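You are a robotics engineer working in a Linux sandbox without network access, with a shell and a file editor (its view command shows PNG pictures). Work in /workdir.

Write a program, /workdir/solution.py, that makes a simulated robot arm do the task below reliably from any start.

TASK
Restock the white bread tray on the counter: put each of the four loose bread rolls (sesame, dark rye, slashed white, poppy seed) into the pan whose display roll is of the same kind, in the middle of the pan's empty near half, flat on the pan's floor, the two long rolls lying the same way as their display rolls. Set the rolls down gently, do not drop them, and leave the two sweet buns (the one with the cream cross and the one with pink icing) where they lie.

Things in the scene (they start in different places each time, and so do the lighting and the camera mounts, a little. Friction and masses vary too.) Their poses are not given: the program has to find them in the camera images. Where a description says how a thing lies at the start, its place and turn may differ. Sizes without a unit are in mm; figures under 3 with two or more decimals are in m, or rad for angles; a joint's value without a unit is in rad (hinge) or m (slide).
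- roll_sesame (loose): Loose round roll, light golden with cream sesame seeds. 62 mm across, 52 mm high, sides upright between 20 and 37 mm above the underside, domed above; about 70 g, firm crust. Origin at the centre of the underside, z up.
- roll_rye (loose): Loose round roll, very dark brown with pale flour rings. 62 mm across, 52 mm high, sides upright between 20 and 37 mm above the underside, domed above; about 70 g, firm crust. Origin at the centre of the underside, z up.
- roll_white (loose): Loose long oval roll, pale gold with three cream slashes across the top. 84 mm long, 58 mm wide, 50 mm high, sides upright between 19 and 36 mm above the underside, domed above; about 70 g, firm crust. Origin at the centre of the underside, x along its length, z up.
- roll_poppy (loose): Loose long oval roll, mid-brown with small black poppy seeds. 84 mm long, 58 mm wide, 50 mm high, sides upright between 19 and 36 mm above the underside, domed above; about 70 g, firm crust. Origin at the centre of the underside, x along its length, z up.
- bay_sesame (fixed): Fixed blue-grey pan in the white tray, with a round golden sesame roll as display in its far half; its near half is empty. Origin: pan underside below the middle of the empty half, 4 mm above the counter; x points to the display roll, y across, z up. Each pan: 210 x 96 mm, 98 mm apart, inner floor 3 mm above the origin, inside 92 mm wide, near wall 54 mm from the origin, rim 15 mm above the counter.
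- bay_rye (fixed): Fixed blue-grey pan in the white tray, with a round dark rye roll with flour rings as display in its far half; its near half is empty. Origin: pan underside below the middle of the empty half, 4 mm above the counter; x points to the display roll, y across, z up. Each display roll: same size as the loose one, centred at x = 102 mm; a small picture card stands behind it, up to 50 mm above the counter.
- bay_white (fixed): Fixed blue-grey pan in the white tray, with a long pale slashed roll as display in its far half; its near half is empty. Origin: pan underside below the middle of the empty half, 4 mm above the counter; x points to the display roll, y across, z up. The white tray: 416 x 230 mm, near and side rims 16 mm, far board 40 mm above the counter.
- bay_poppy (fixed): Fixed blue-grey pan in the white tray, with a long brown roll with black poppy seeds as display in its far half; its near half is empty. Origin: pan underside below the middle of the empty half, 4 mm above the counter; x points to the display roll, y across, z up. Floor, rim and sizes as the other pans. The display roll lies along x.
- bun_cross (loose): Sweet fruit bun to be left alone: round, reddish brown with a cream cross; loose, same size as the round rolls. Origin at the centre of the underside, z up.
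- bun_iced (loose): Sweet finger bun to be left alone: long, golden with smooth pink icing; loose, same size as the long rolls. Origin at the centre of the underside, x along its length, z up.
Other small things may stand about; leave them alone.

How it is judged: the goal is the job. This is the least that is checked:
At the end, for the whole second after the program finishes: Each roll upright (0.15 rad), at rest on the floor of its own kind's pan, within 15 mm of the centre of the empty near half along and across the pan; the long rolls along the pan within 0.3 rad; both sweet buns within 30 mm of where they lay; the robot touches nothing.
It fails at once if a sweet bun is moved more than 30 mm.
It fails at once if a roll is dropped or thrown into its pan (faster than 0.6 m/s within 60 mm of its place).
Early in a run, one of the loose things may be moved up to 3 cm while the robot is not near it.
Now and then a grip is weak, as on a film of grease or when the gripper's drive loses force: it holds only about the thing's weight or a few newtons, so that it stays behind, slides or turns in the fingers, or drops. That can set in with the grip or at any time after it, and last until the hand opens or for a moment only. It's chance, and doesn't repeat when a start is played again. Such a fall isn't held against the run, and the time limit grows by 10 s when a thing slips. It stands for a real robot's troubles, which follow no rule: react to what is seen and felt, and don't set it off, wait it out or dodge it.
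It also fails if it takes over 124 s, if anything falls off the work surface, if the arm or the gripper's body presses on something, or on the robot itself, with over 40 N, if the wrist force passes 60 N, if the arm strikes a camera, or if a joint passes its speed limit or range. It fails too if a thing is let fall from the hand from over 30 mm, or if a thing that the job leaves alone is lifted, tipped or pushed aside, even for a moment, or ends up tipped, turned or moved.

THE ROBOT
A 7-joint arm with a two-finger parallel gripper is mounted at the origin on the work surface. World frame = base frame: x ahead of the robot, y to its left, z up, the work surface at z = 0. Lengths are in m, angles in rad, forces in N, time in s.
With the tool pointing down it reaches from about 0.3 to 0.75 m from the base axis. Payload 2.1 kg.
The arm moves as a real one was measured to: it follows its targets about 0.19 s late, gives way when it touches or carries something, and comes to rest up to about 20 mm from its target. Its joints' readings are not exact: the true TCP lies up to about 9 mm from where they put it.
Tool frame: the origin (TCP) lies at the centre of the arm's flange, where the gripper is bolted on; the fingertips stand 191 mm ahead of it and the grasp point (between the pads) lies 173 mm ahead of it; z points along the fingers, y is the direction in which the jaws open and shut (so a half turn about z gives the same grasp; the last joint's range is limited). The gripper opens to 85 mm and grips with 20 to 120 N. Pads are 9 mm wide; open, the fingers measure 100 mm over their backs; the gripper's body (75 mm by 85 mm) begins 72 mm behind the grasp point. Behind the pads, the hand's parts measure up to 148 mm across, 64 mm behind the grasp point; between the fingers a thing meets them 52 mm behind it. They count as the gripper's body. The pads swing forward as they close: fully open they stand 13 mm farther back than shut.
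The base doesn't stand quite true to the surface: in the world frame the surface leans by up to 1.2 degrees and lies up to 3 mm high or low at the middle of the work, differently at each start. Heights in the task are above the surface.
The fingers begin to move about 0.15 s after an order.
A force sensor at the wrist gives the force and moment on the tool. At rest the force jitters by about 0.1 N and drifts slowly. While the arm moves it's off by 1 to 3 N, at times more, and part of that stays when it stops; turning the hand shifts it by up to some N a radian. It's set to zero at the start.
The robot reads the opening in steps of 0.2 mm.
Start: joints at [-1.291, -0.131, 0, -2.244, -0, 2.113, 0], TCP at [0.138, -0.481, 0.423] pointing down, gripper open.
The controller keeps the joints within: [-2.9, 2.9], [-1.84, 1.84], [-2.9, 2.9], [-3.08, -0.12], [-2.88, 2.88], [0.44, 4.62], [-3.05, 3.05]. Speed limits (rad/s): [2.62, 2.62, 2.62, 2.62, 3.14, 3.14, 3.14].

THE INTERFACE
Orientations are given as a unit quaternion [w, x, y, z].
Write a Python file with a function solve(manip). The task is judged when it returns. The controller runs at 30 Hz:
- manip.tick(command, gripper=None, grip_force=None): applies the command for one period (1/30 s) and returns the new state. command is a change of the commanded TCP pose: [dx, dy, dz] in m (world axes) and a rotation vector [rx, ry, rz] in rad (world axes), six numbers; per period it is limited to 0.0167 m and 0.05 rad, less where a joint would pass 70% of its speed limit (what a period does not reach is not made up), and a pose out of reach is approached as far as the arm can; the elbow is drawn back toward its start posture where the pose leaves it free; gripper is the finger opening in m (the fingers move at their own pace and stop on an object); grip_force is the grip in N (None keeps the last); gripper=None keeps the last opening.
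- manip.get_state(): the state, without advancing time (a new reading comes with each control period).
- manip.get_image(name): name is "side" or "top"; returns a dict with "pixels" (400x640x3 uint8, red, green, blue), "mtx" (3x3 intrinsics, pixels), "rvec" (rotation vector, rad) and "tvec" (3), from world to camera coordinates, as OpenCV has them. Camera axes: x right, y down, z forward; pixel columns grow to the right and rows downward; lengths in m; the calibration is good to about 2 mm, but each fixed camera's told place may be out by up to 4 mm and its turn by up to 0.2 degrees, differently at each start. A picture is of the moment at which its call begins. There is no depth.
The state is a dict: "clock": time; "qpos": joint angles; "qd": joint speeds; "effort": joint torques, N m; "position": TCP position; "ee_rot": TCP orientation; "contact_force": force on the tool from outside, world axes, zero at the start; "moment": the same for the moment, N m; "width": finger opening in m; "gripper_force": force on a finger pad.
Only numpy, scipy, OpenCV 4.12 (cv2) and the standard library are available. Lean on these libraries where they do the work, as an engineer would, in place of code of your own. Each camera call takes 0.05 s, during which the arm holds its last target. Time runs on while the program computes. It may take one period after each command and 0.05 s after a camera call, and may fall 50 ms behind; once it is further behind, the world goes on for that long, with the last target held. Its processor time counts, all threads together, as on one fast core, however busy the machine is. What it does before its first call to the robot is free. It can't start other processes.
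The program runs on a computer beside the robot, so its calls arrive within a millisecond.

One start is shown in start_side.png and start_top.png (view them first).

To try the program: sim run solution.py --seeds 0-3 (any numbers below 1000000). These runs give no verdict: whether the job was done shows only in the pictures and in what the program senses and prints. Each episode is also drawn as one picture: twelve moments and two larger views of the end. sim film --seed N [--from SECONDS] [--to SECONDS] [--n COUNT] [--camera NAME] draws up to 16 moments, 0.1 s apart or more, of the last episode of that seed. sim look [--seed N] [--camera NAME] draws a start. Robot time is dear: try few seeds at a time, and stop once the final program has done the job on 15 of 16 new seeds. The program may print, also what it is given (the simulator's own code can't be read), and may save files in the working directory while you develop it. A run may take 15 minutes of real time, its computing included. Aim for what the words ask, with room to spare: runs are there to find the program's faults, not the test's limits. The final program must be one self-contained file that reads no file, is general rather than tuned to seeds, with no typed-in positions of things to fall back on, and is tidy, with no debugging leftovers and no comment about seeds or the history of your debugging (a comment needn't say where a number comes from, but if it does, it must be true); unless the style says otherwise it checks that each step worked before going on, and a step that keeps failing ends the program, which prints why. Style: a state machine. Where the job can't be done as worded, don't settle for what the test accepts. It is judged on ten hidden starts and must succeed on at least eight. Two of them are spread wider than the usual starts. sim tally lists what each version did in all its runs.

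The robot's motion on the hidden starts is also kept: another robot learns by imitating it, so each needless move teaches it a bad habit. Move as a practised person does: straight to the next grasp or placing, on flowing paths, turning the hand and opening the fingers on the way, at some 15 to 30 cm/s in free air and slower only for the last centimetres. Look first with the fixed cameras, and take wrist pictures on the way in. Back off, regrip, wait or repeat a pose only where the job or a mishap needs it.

View /workdir/start_side.png

View /workdir/start_top.png

```bash
cd /workdir; ls -la; sim --help; sim run --help; sim look --help; nproc; python3 -c "import cv2,scipy,numpy;print(cv2.__version__,scipy.__version__,numpy.__version__)"
```

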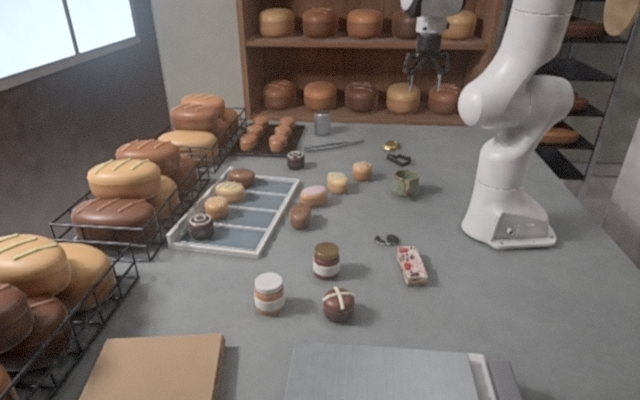

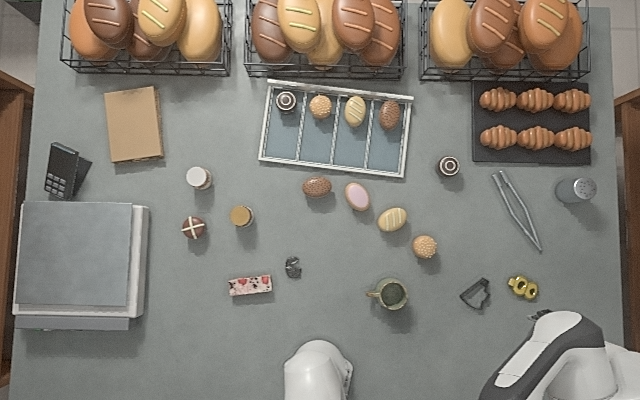

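```text
total 740
drwxr-xr-x  3 agent agent   4096 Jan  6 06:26 .
drwxr-xr-x 23 root  root    4096 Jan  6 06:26 ..
drwxr-xr-x  2 agent agent   4096 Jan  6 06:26 pics
-rw-r--r--  1 agent agent 351112 Jan  1  1970 start_side.png
-rw-r--r--  1 agent agent 391248 Jan  1  1970 start_top.png
usage: sim [-h] {run,look,film,tally} ...

positional arguments:
  {run,look,film,tally}

options:
  -h, --help            show this help message and exit
usage: sim run [-h] [--seeds SEEDS] [--film] program

positional arguments:
  program

options:
  -h, --help     show this help message and exit
  --seeds SEEDS
  --film
usage: sim look [-h] [--seed SEED] [--camera CAMERA]

options:
  -h, --help       show this help message and exit
  --seed SEED
  --camera CAMERA
4
4.12.0 1.16.1 2.3.5
```

```bash
cd /workdir; for s in 0 1 2 3; do time sim look --seed $s; done; sim look --seed 4 --camera top; ls -la pics; sim tally; sim film --help
```

```text
picture: /workdir/pics/look_1.png
picture: /workdir/pics/look_2.png
picture: /workdir/pics/look_3.png
picture: /workdir/pics/look_4.png
picture: /workdir/pics/look_5.png
total 1820
drwxr-xr-x 2 agent agent   4096 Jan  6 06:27 .
drwxr-xr-x 3 agent agent   4096 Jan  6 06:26 ..
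-rw-r--r-- 1 agent agent 358544 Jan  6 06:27 look_1.png
-rw-r--r-- 1 agent agent 362605 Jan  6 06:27 look_2.png
-rw-r--r-- 1 agent agent 363562 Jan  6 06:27 look_3.png
-rw-r--r-- 1 agent agent 361126 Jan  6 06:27 look_4.png
-rw-r--r-- 1 agent agent 400193 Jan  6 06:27 look_5.png
no runs yet
usage: sim film [-h] [--seed SEED] [--from START] [--to STOP] [--n N]
                [--camera CAMERA]

options:
  -h, --help       show this help message and exit
  --seed SEED
  --from START
  --to STOP
  --n N
  --camera CAMERA

real	0m19.138s
user	0m0.100s
sys	0m0.162s

real	0m17.495s
user	0m0.065s
sys	0m0.111s

real	0m13.513s
user	0m0.065s
sys	0m0.024s

real	0m9.792s
user	0m0.052s
sys	0m0.040s
```

```bash
cd /workdir; mkdir -p data; cat > cap.py <<'E'
import numpy as np, pickle, os, time
def solve(manip):
    d={'state':manip.get_state()}
    for k in range(2):
        for n in ('top','side'):
            d[n+str(k)]=manip.get_image(n)
    i=0
    while True:
        try:
            f=open('/workdir/data/cap_%d.pkl'%i,'xb'); break
        except FileExistsError: i+=1
    pickle.dump(d,f); f.close()
    print(i,d['state'])
    for n in ('top0','side0'):
        print({k:v for k,v in d[n].items() if k!='pixels'})
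E
time sim run cap.py --seeds 0-1; ls data pics
```

View /workdir/pics/look_5.png

```text
seed 0: ran (1.5 s)
  peaks (forces smoothed over 0.04 s; joint_speed as a share of its limit): {'wrist_N': 0.04, 'joint_speed': 0.0}
  printed:
    1 {'clock': 0.0, 'qpos': array([-1.29103054e+00, -1.28391198e-01,  5.85224323e-05, -2.24484789e+00,
           -2.54322773e-07,  2.11258743e+00,  5.76596266e-05]), 'qd': array([-0.00097429, -0.00035761, -0.00067952,  0.00043956,  0.00084091,
            0.0010107 , -0.00038457]), 'effort': array([-7.36227695e-02, -2.66312929e+01, -1.97649900e-01,  2.35927009e+01,
            6.86614527e-01,  2.52406365e+00, -1.59364754e-02]), 'position': array([ 0.13809361, -0.48055126,  0.42082696]), 'ee_rot': array([-0.00116072,  0.79878854, -0.60160879, -0.00154775]), 'contact_force': array([0., 0., 0.]), 'moment': array([-0.00192328, -0.00124405, -0.00289292]), 'gripper_force': 0.0, 'width': 0.085466}
    {'mtx': array([[415.51134449,   0.        , 317.03938523],
           [  0.        , 415.51134449, 198.37756397],
           [  0.        ,   0.        ,   1.        ]]), 'rvec': array([ 2.1524815 , -2.16635161,  0.11234627]), 'tvec': array([0.01668961, 0.4647751 , 1.12823097])}
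    {'mtx': array([[443.06435897,   0.        , 316.5986646 ],
           [  0.        , 443.06435897, 203.90298352],
           [  0.        ,   0.        ,   1.        ]]), 'rvec': array([ 0.18903919, -2.65353299,  1.56694289]), 'tvec': array([0.46323687, 0.0631682 , 1.12814005])}
seed 1: ran (1.5 s)
  peaks (forces smoothed over 0.04 s; joint_speed as a share of its limit): {'wrist_N': 0.04, 'joint_speed': 0.0}
  printed:
    0 {'clock': 0.0, 'qpos': array([-1.29097050e+00, -1.28384846e-01, -2.13591410e-05, -2.24490055e+00,
            1.04096785e-05,  2.11268107e+00, -1.55249312e-05]), 'qd': array([-6.72437712e-04,  1.01615324e-04,  8.24959913e-04,  9.61803694e-04,
            3.20949599e-04,  8.20938209e-04,  7.20088438e-05]), 'effort': array([ 4.32731623e-01, -2.68154713e+01,  3.73016123e-01,  2.35376960e+01,
            6.97579331e-01,  2.50944148e+00, -1.62123162e-02]), 'position': array([ 0.1380835 , -0.48055227,  0.42080783]), 'ee_rot': array([-0.00115811,  0.79880315, -0.60158944, -0.00152804]), 'contact_force': array([0., 0., 0.]), 'moment': array([ 0.00285476, -0.00653157,  0.00193243]), 'gripper_force': 0.0, 'width': 0.085466}
    {'mtx': array([[415.51134449,   0.        , 317.03938523],
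           [  0.        , 415.51134449, 198.37756397],
           [  0.        ,   0.        ,   1.        ]]), 'rvec': array([ 2.1455426 , -2.18924569,  0.11517735]), 'tvec': array([0.0357119 , 0.46291882, 1.15309439])}
    {'mtx': array([[443.06435897,   0.        , 316.5986646 ],
           [  0.        , 443.06435897, 203.90298352],
           [  0.        ,   0.        ,   1.        ]]), 'rvec': array([ 0.14243905, -2.65253211,  1.56528425]), 'tvec': array([0.46308609, 0.04180683, 1.15199724])}
2 run
data:
cap_0.pkl
cap_1.pkl

pics:
look_1.png
look_2.png
look_3.png
look_4.png
look_5.png

real	0m13.009s
user	0m0.061s
sys	0m0.015s
```

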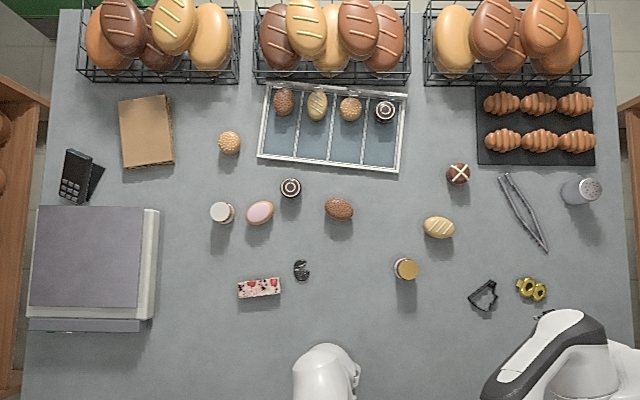

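```bash
cd /workdir; rm data/*; cat > cap.py <<'E'
import numpy as np, pickle
def solve(manip):
    d={}
    for n in ('top','side'):
        d[n]=manip.get_image(n)
    d['top1']=manip.get_image('top')
    i=0
    while True:
        try:
            f=open('/workdir/data/cap_%d.pkl'%i,'xb'); break
        except FileExistsError: i+=1
    pickle.dump(d,f); f.close()
    print('file',i)
E
time sim run cap.py --seeds 0-23 | grep -E "seed|file" | paste - - > capmap.txt; cat capmap.txt
python3 - <<'E'
import re,os
for l in open('capmap.txt'):
    m=re.match(r'seed (\d+).*file (\d+)',l)
    os.rename(f'data/cap_{m[2]}.pkl',f'data/s{m[1]}.pkl')
import pickle,cv2,numpy as np
for k in range(2):
    ims=[pickle.load(open(f'data/s{i}.pkl','rb'))['top']['pixels'][40:340,::,::-1] for i in range(12*k,12*k+12)]
    cv2.imwrite(f'm{k}.png',np.vstack([np.hstack(ims[3*r:3*r+3]) for r in range(4)]))
E
```

View /workdir/m0.png

View /workdir/m1.png

```text
seed 0: ran (1.45 s)	    file 0
seed 1: ran (1.45 s)	    file 1
seed 2: ran (1.45 s)	    file 2
seed 3: ran (1.45 s)	    file 3
seed 4: ran (1.45 s)	    file 4
seed 5: ran (1.45 s)	    file 5
seed 6: ran (1.45 s)	    file 6
seed 7: ran (1.45 s)	    file 7
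seed 8: ran (1.45 s)	    file 8
seed 9: ran (1.45 s)	    file 9
seed 10: ran (1.45 s)	    file 10
seed 11: ran (1.45 s)	    file 11
seed 12: ran (1.45 s)	    file 12
seed 13: ran (1.45 s)	    file 13
seed 14: ran (1.45 s)	    file 14
seed 15: ran (1.45 s)	    file 15
seed 16: ran (1.45 s)	    file 16
seed 17: ran (1.45 s)	    file 17
seed 18: ran (1.45 s)	    file 18
seed 19: ran (1.45 s)	    file 19
seed 20: ran (1.45 s)	    file 20
seed 21: ran (1.45 s)	    file 21
seed 22: ran (1.45 s)	    file 22
seed 23: ran (1.45 s)	    file 23

real	1m28.397s
user	0m0.066s
sys	0m0.014s
```

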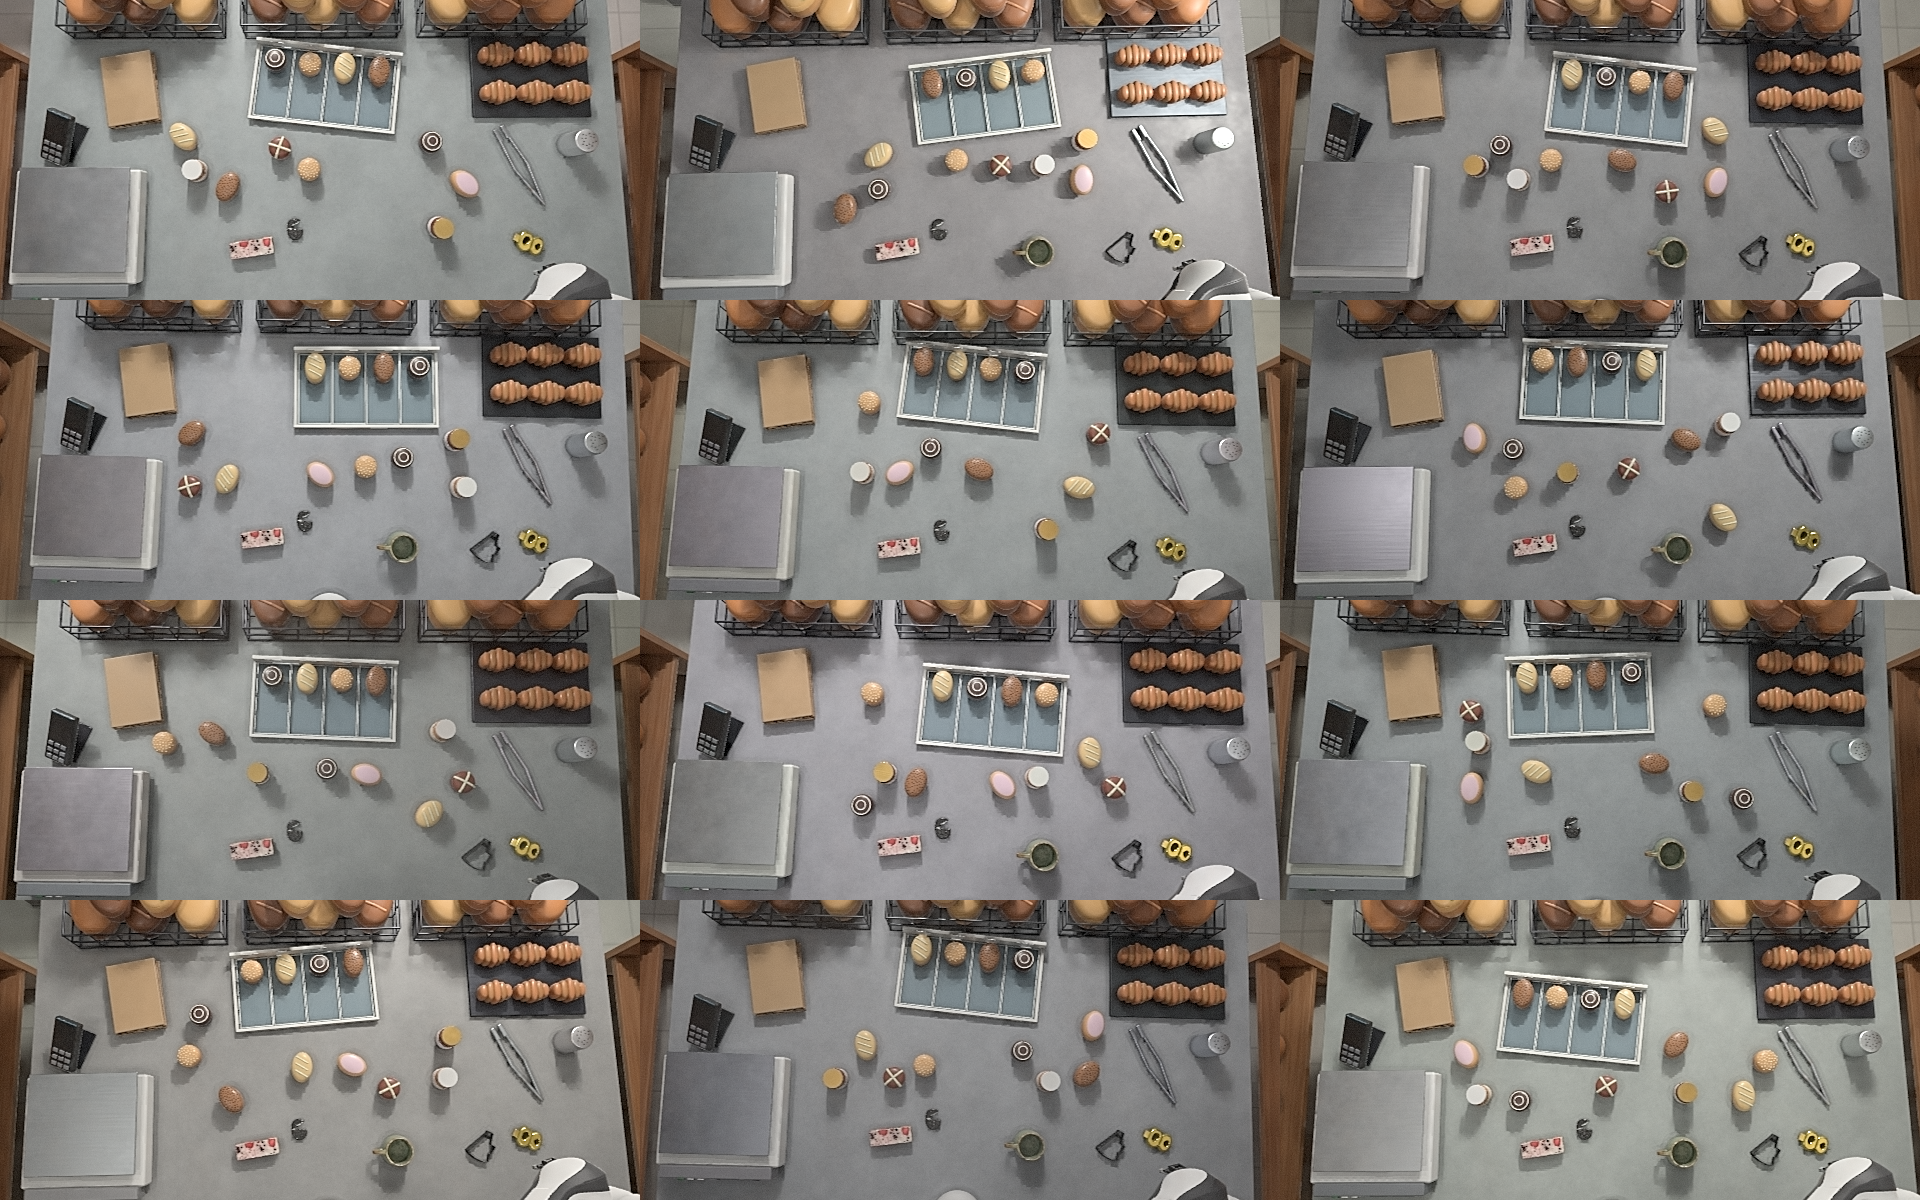

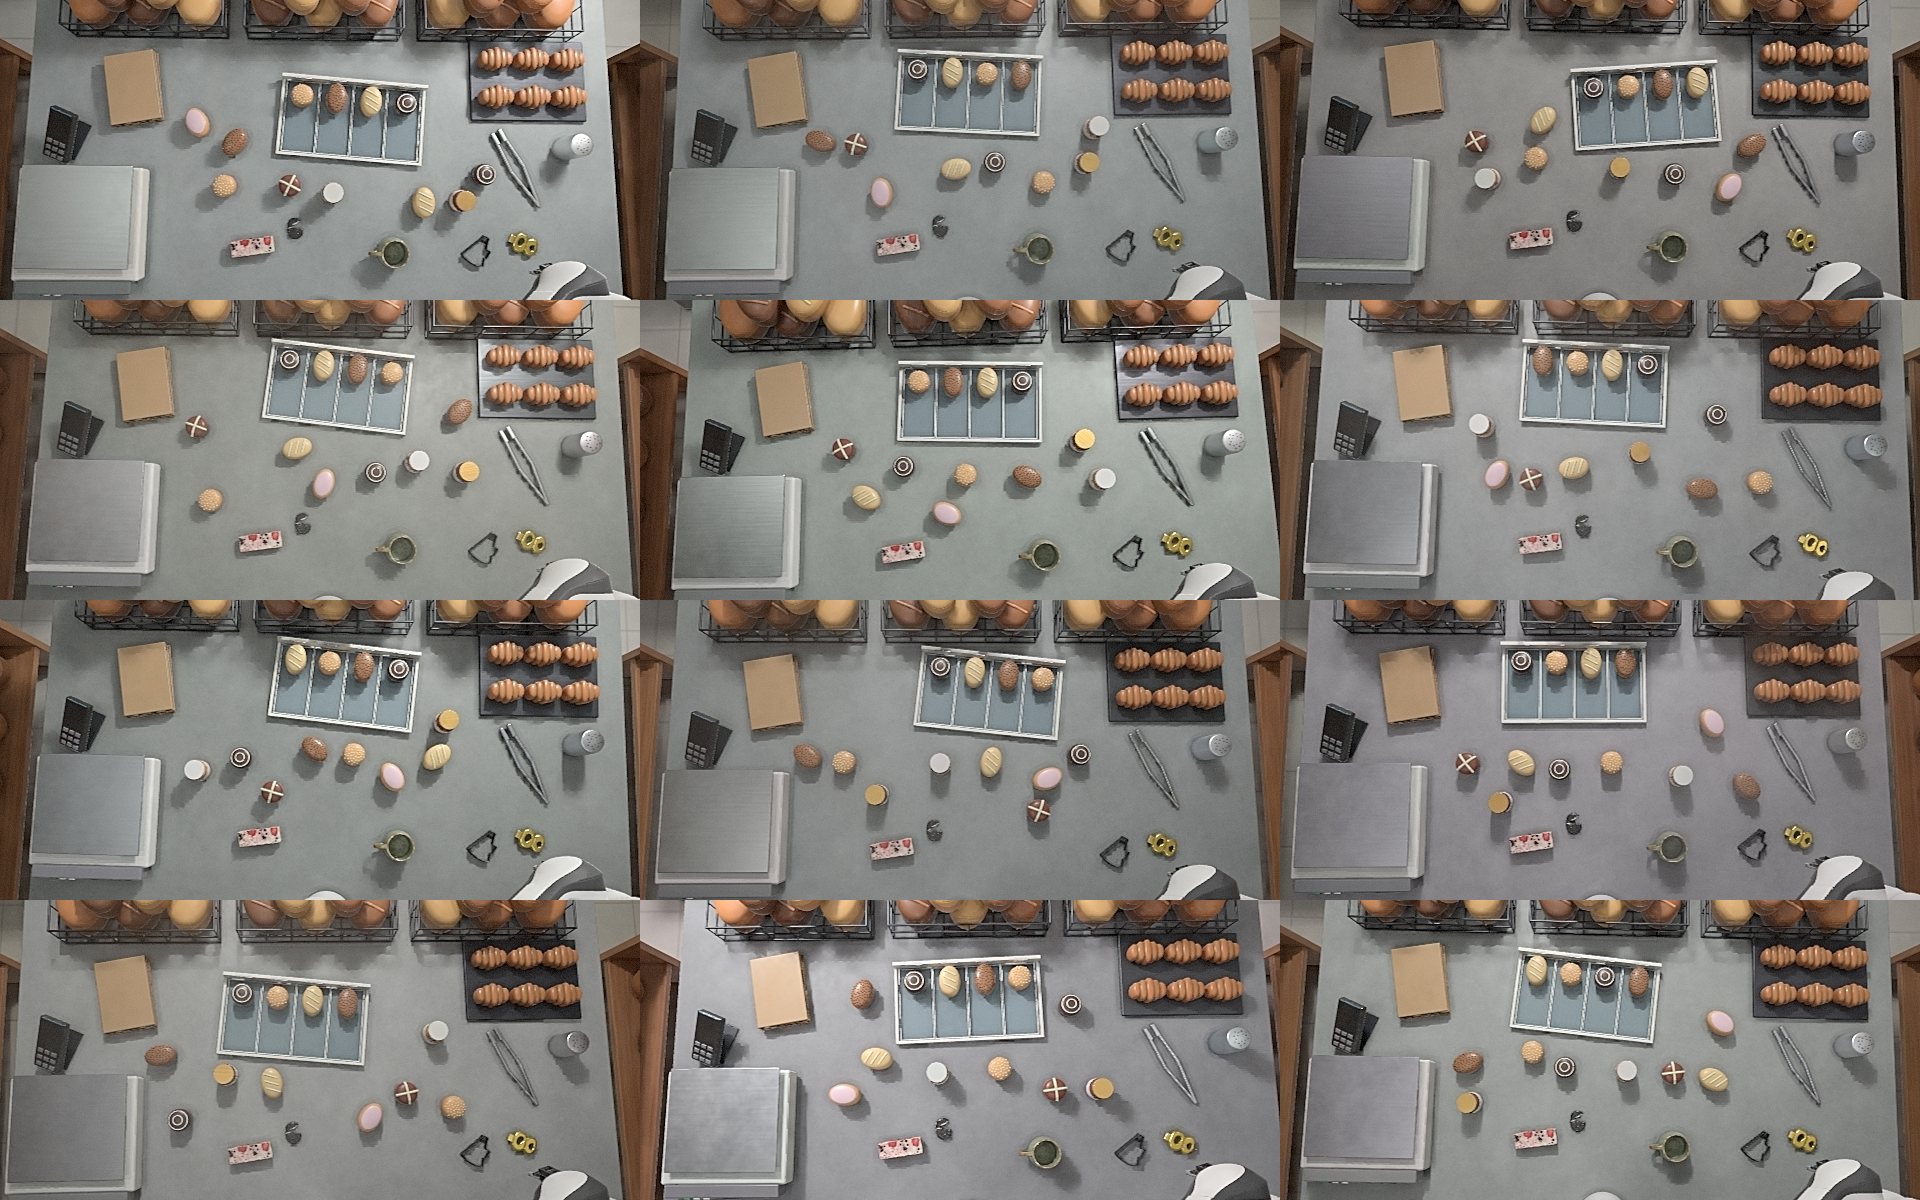

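```bash
cd /workdir; python3 - <<'E'
import pickle,cv2,numpy as np
d=pickle.load(open('data/s1.pkl','rb'))
a=cv2.resize(d['top']['pixels'][70:290,170:490,::-1],None,fx=5,fy=5,interpolation=cv2.INTER_CUBIC)
b=cv2.resize(d['side']['pixels'][130:350,150:470,::-1],None,fx=5,fy=5,interpolation=cv2.INTER_CUBIC)
cv2.imwrite('a.png',a);cv2.imwrite('b.png',b)
for s in range(6):
  d=pickle.load(open(f'data/s{s}.pkl','rb'))
  for n in('top','side'):
    R=cv2.Rodrigues(d[n]['rvec'])[0];print(n,-R.T@d[n]['tvec'],R[2])
  print(np.std(d['top']['pixels'].astype(float)-d['top1']['pixels']))
E
```

View /workdir/a.png

View /workdir/b.png

```text
top [0.33519515 0.00421761 1.17338228] [ 0.11232558  0.00821704 -0.99363748]
side [0.34145245 1.01098466 0.59380033] [ 0.1086237  -0.86843657 -0.48375492]
3.284235150751179
top [0.33954786 0.0284078  1.19544807] [ 0.10530115 -0.00172941 -0.99443888]
side [0.35060908 1.03272207 0.5948551 ] [ 0.09704544 -0.87007813 -0.48326621]
3.3038800917224695
top [0.32522535 0.02841283 1.19565459] [ 0.11993324 -0.01134874 -0.99271709]
side [0.33430106 1.02614016 0.62858489] [ 0.12097386 -0.85705486 -0.50082162]
3.658041641032406
top [0.31896698 0.02120485 1.19301639] [ 0.10683109  0.01689967 -0.99413355]
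side [0.30932808 1.03613289 0.58050047] [ 0.11987832 -0.882502   -0.45477402]
3.413632655023192
top [0.33451309 0.01852126 1.20227601] [ 0.11291936  0.01208345 -0.99353068]
side [0.36365943 1.00776891 0.60939524] [ 0.06898723 -0.86983617 -0.4884934 ]
3.362664865588584
top [0.32911113 0.01923887 1.18407051] [ 0.10718188 -0.00161996 -0.99423811]
side [0.32511562 1.0185322  0.61493842] [ 0.11403222 -0.86823892 -0.48286419]
3.7257587819496525
```

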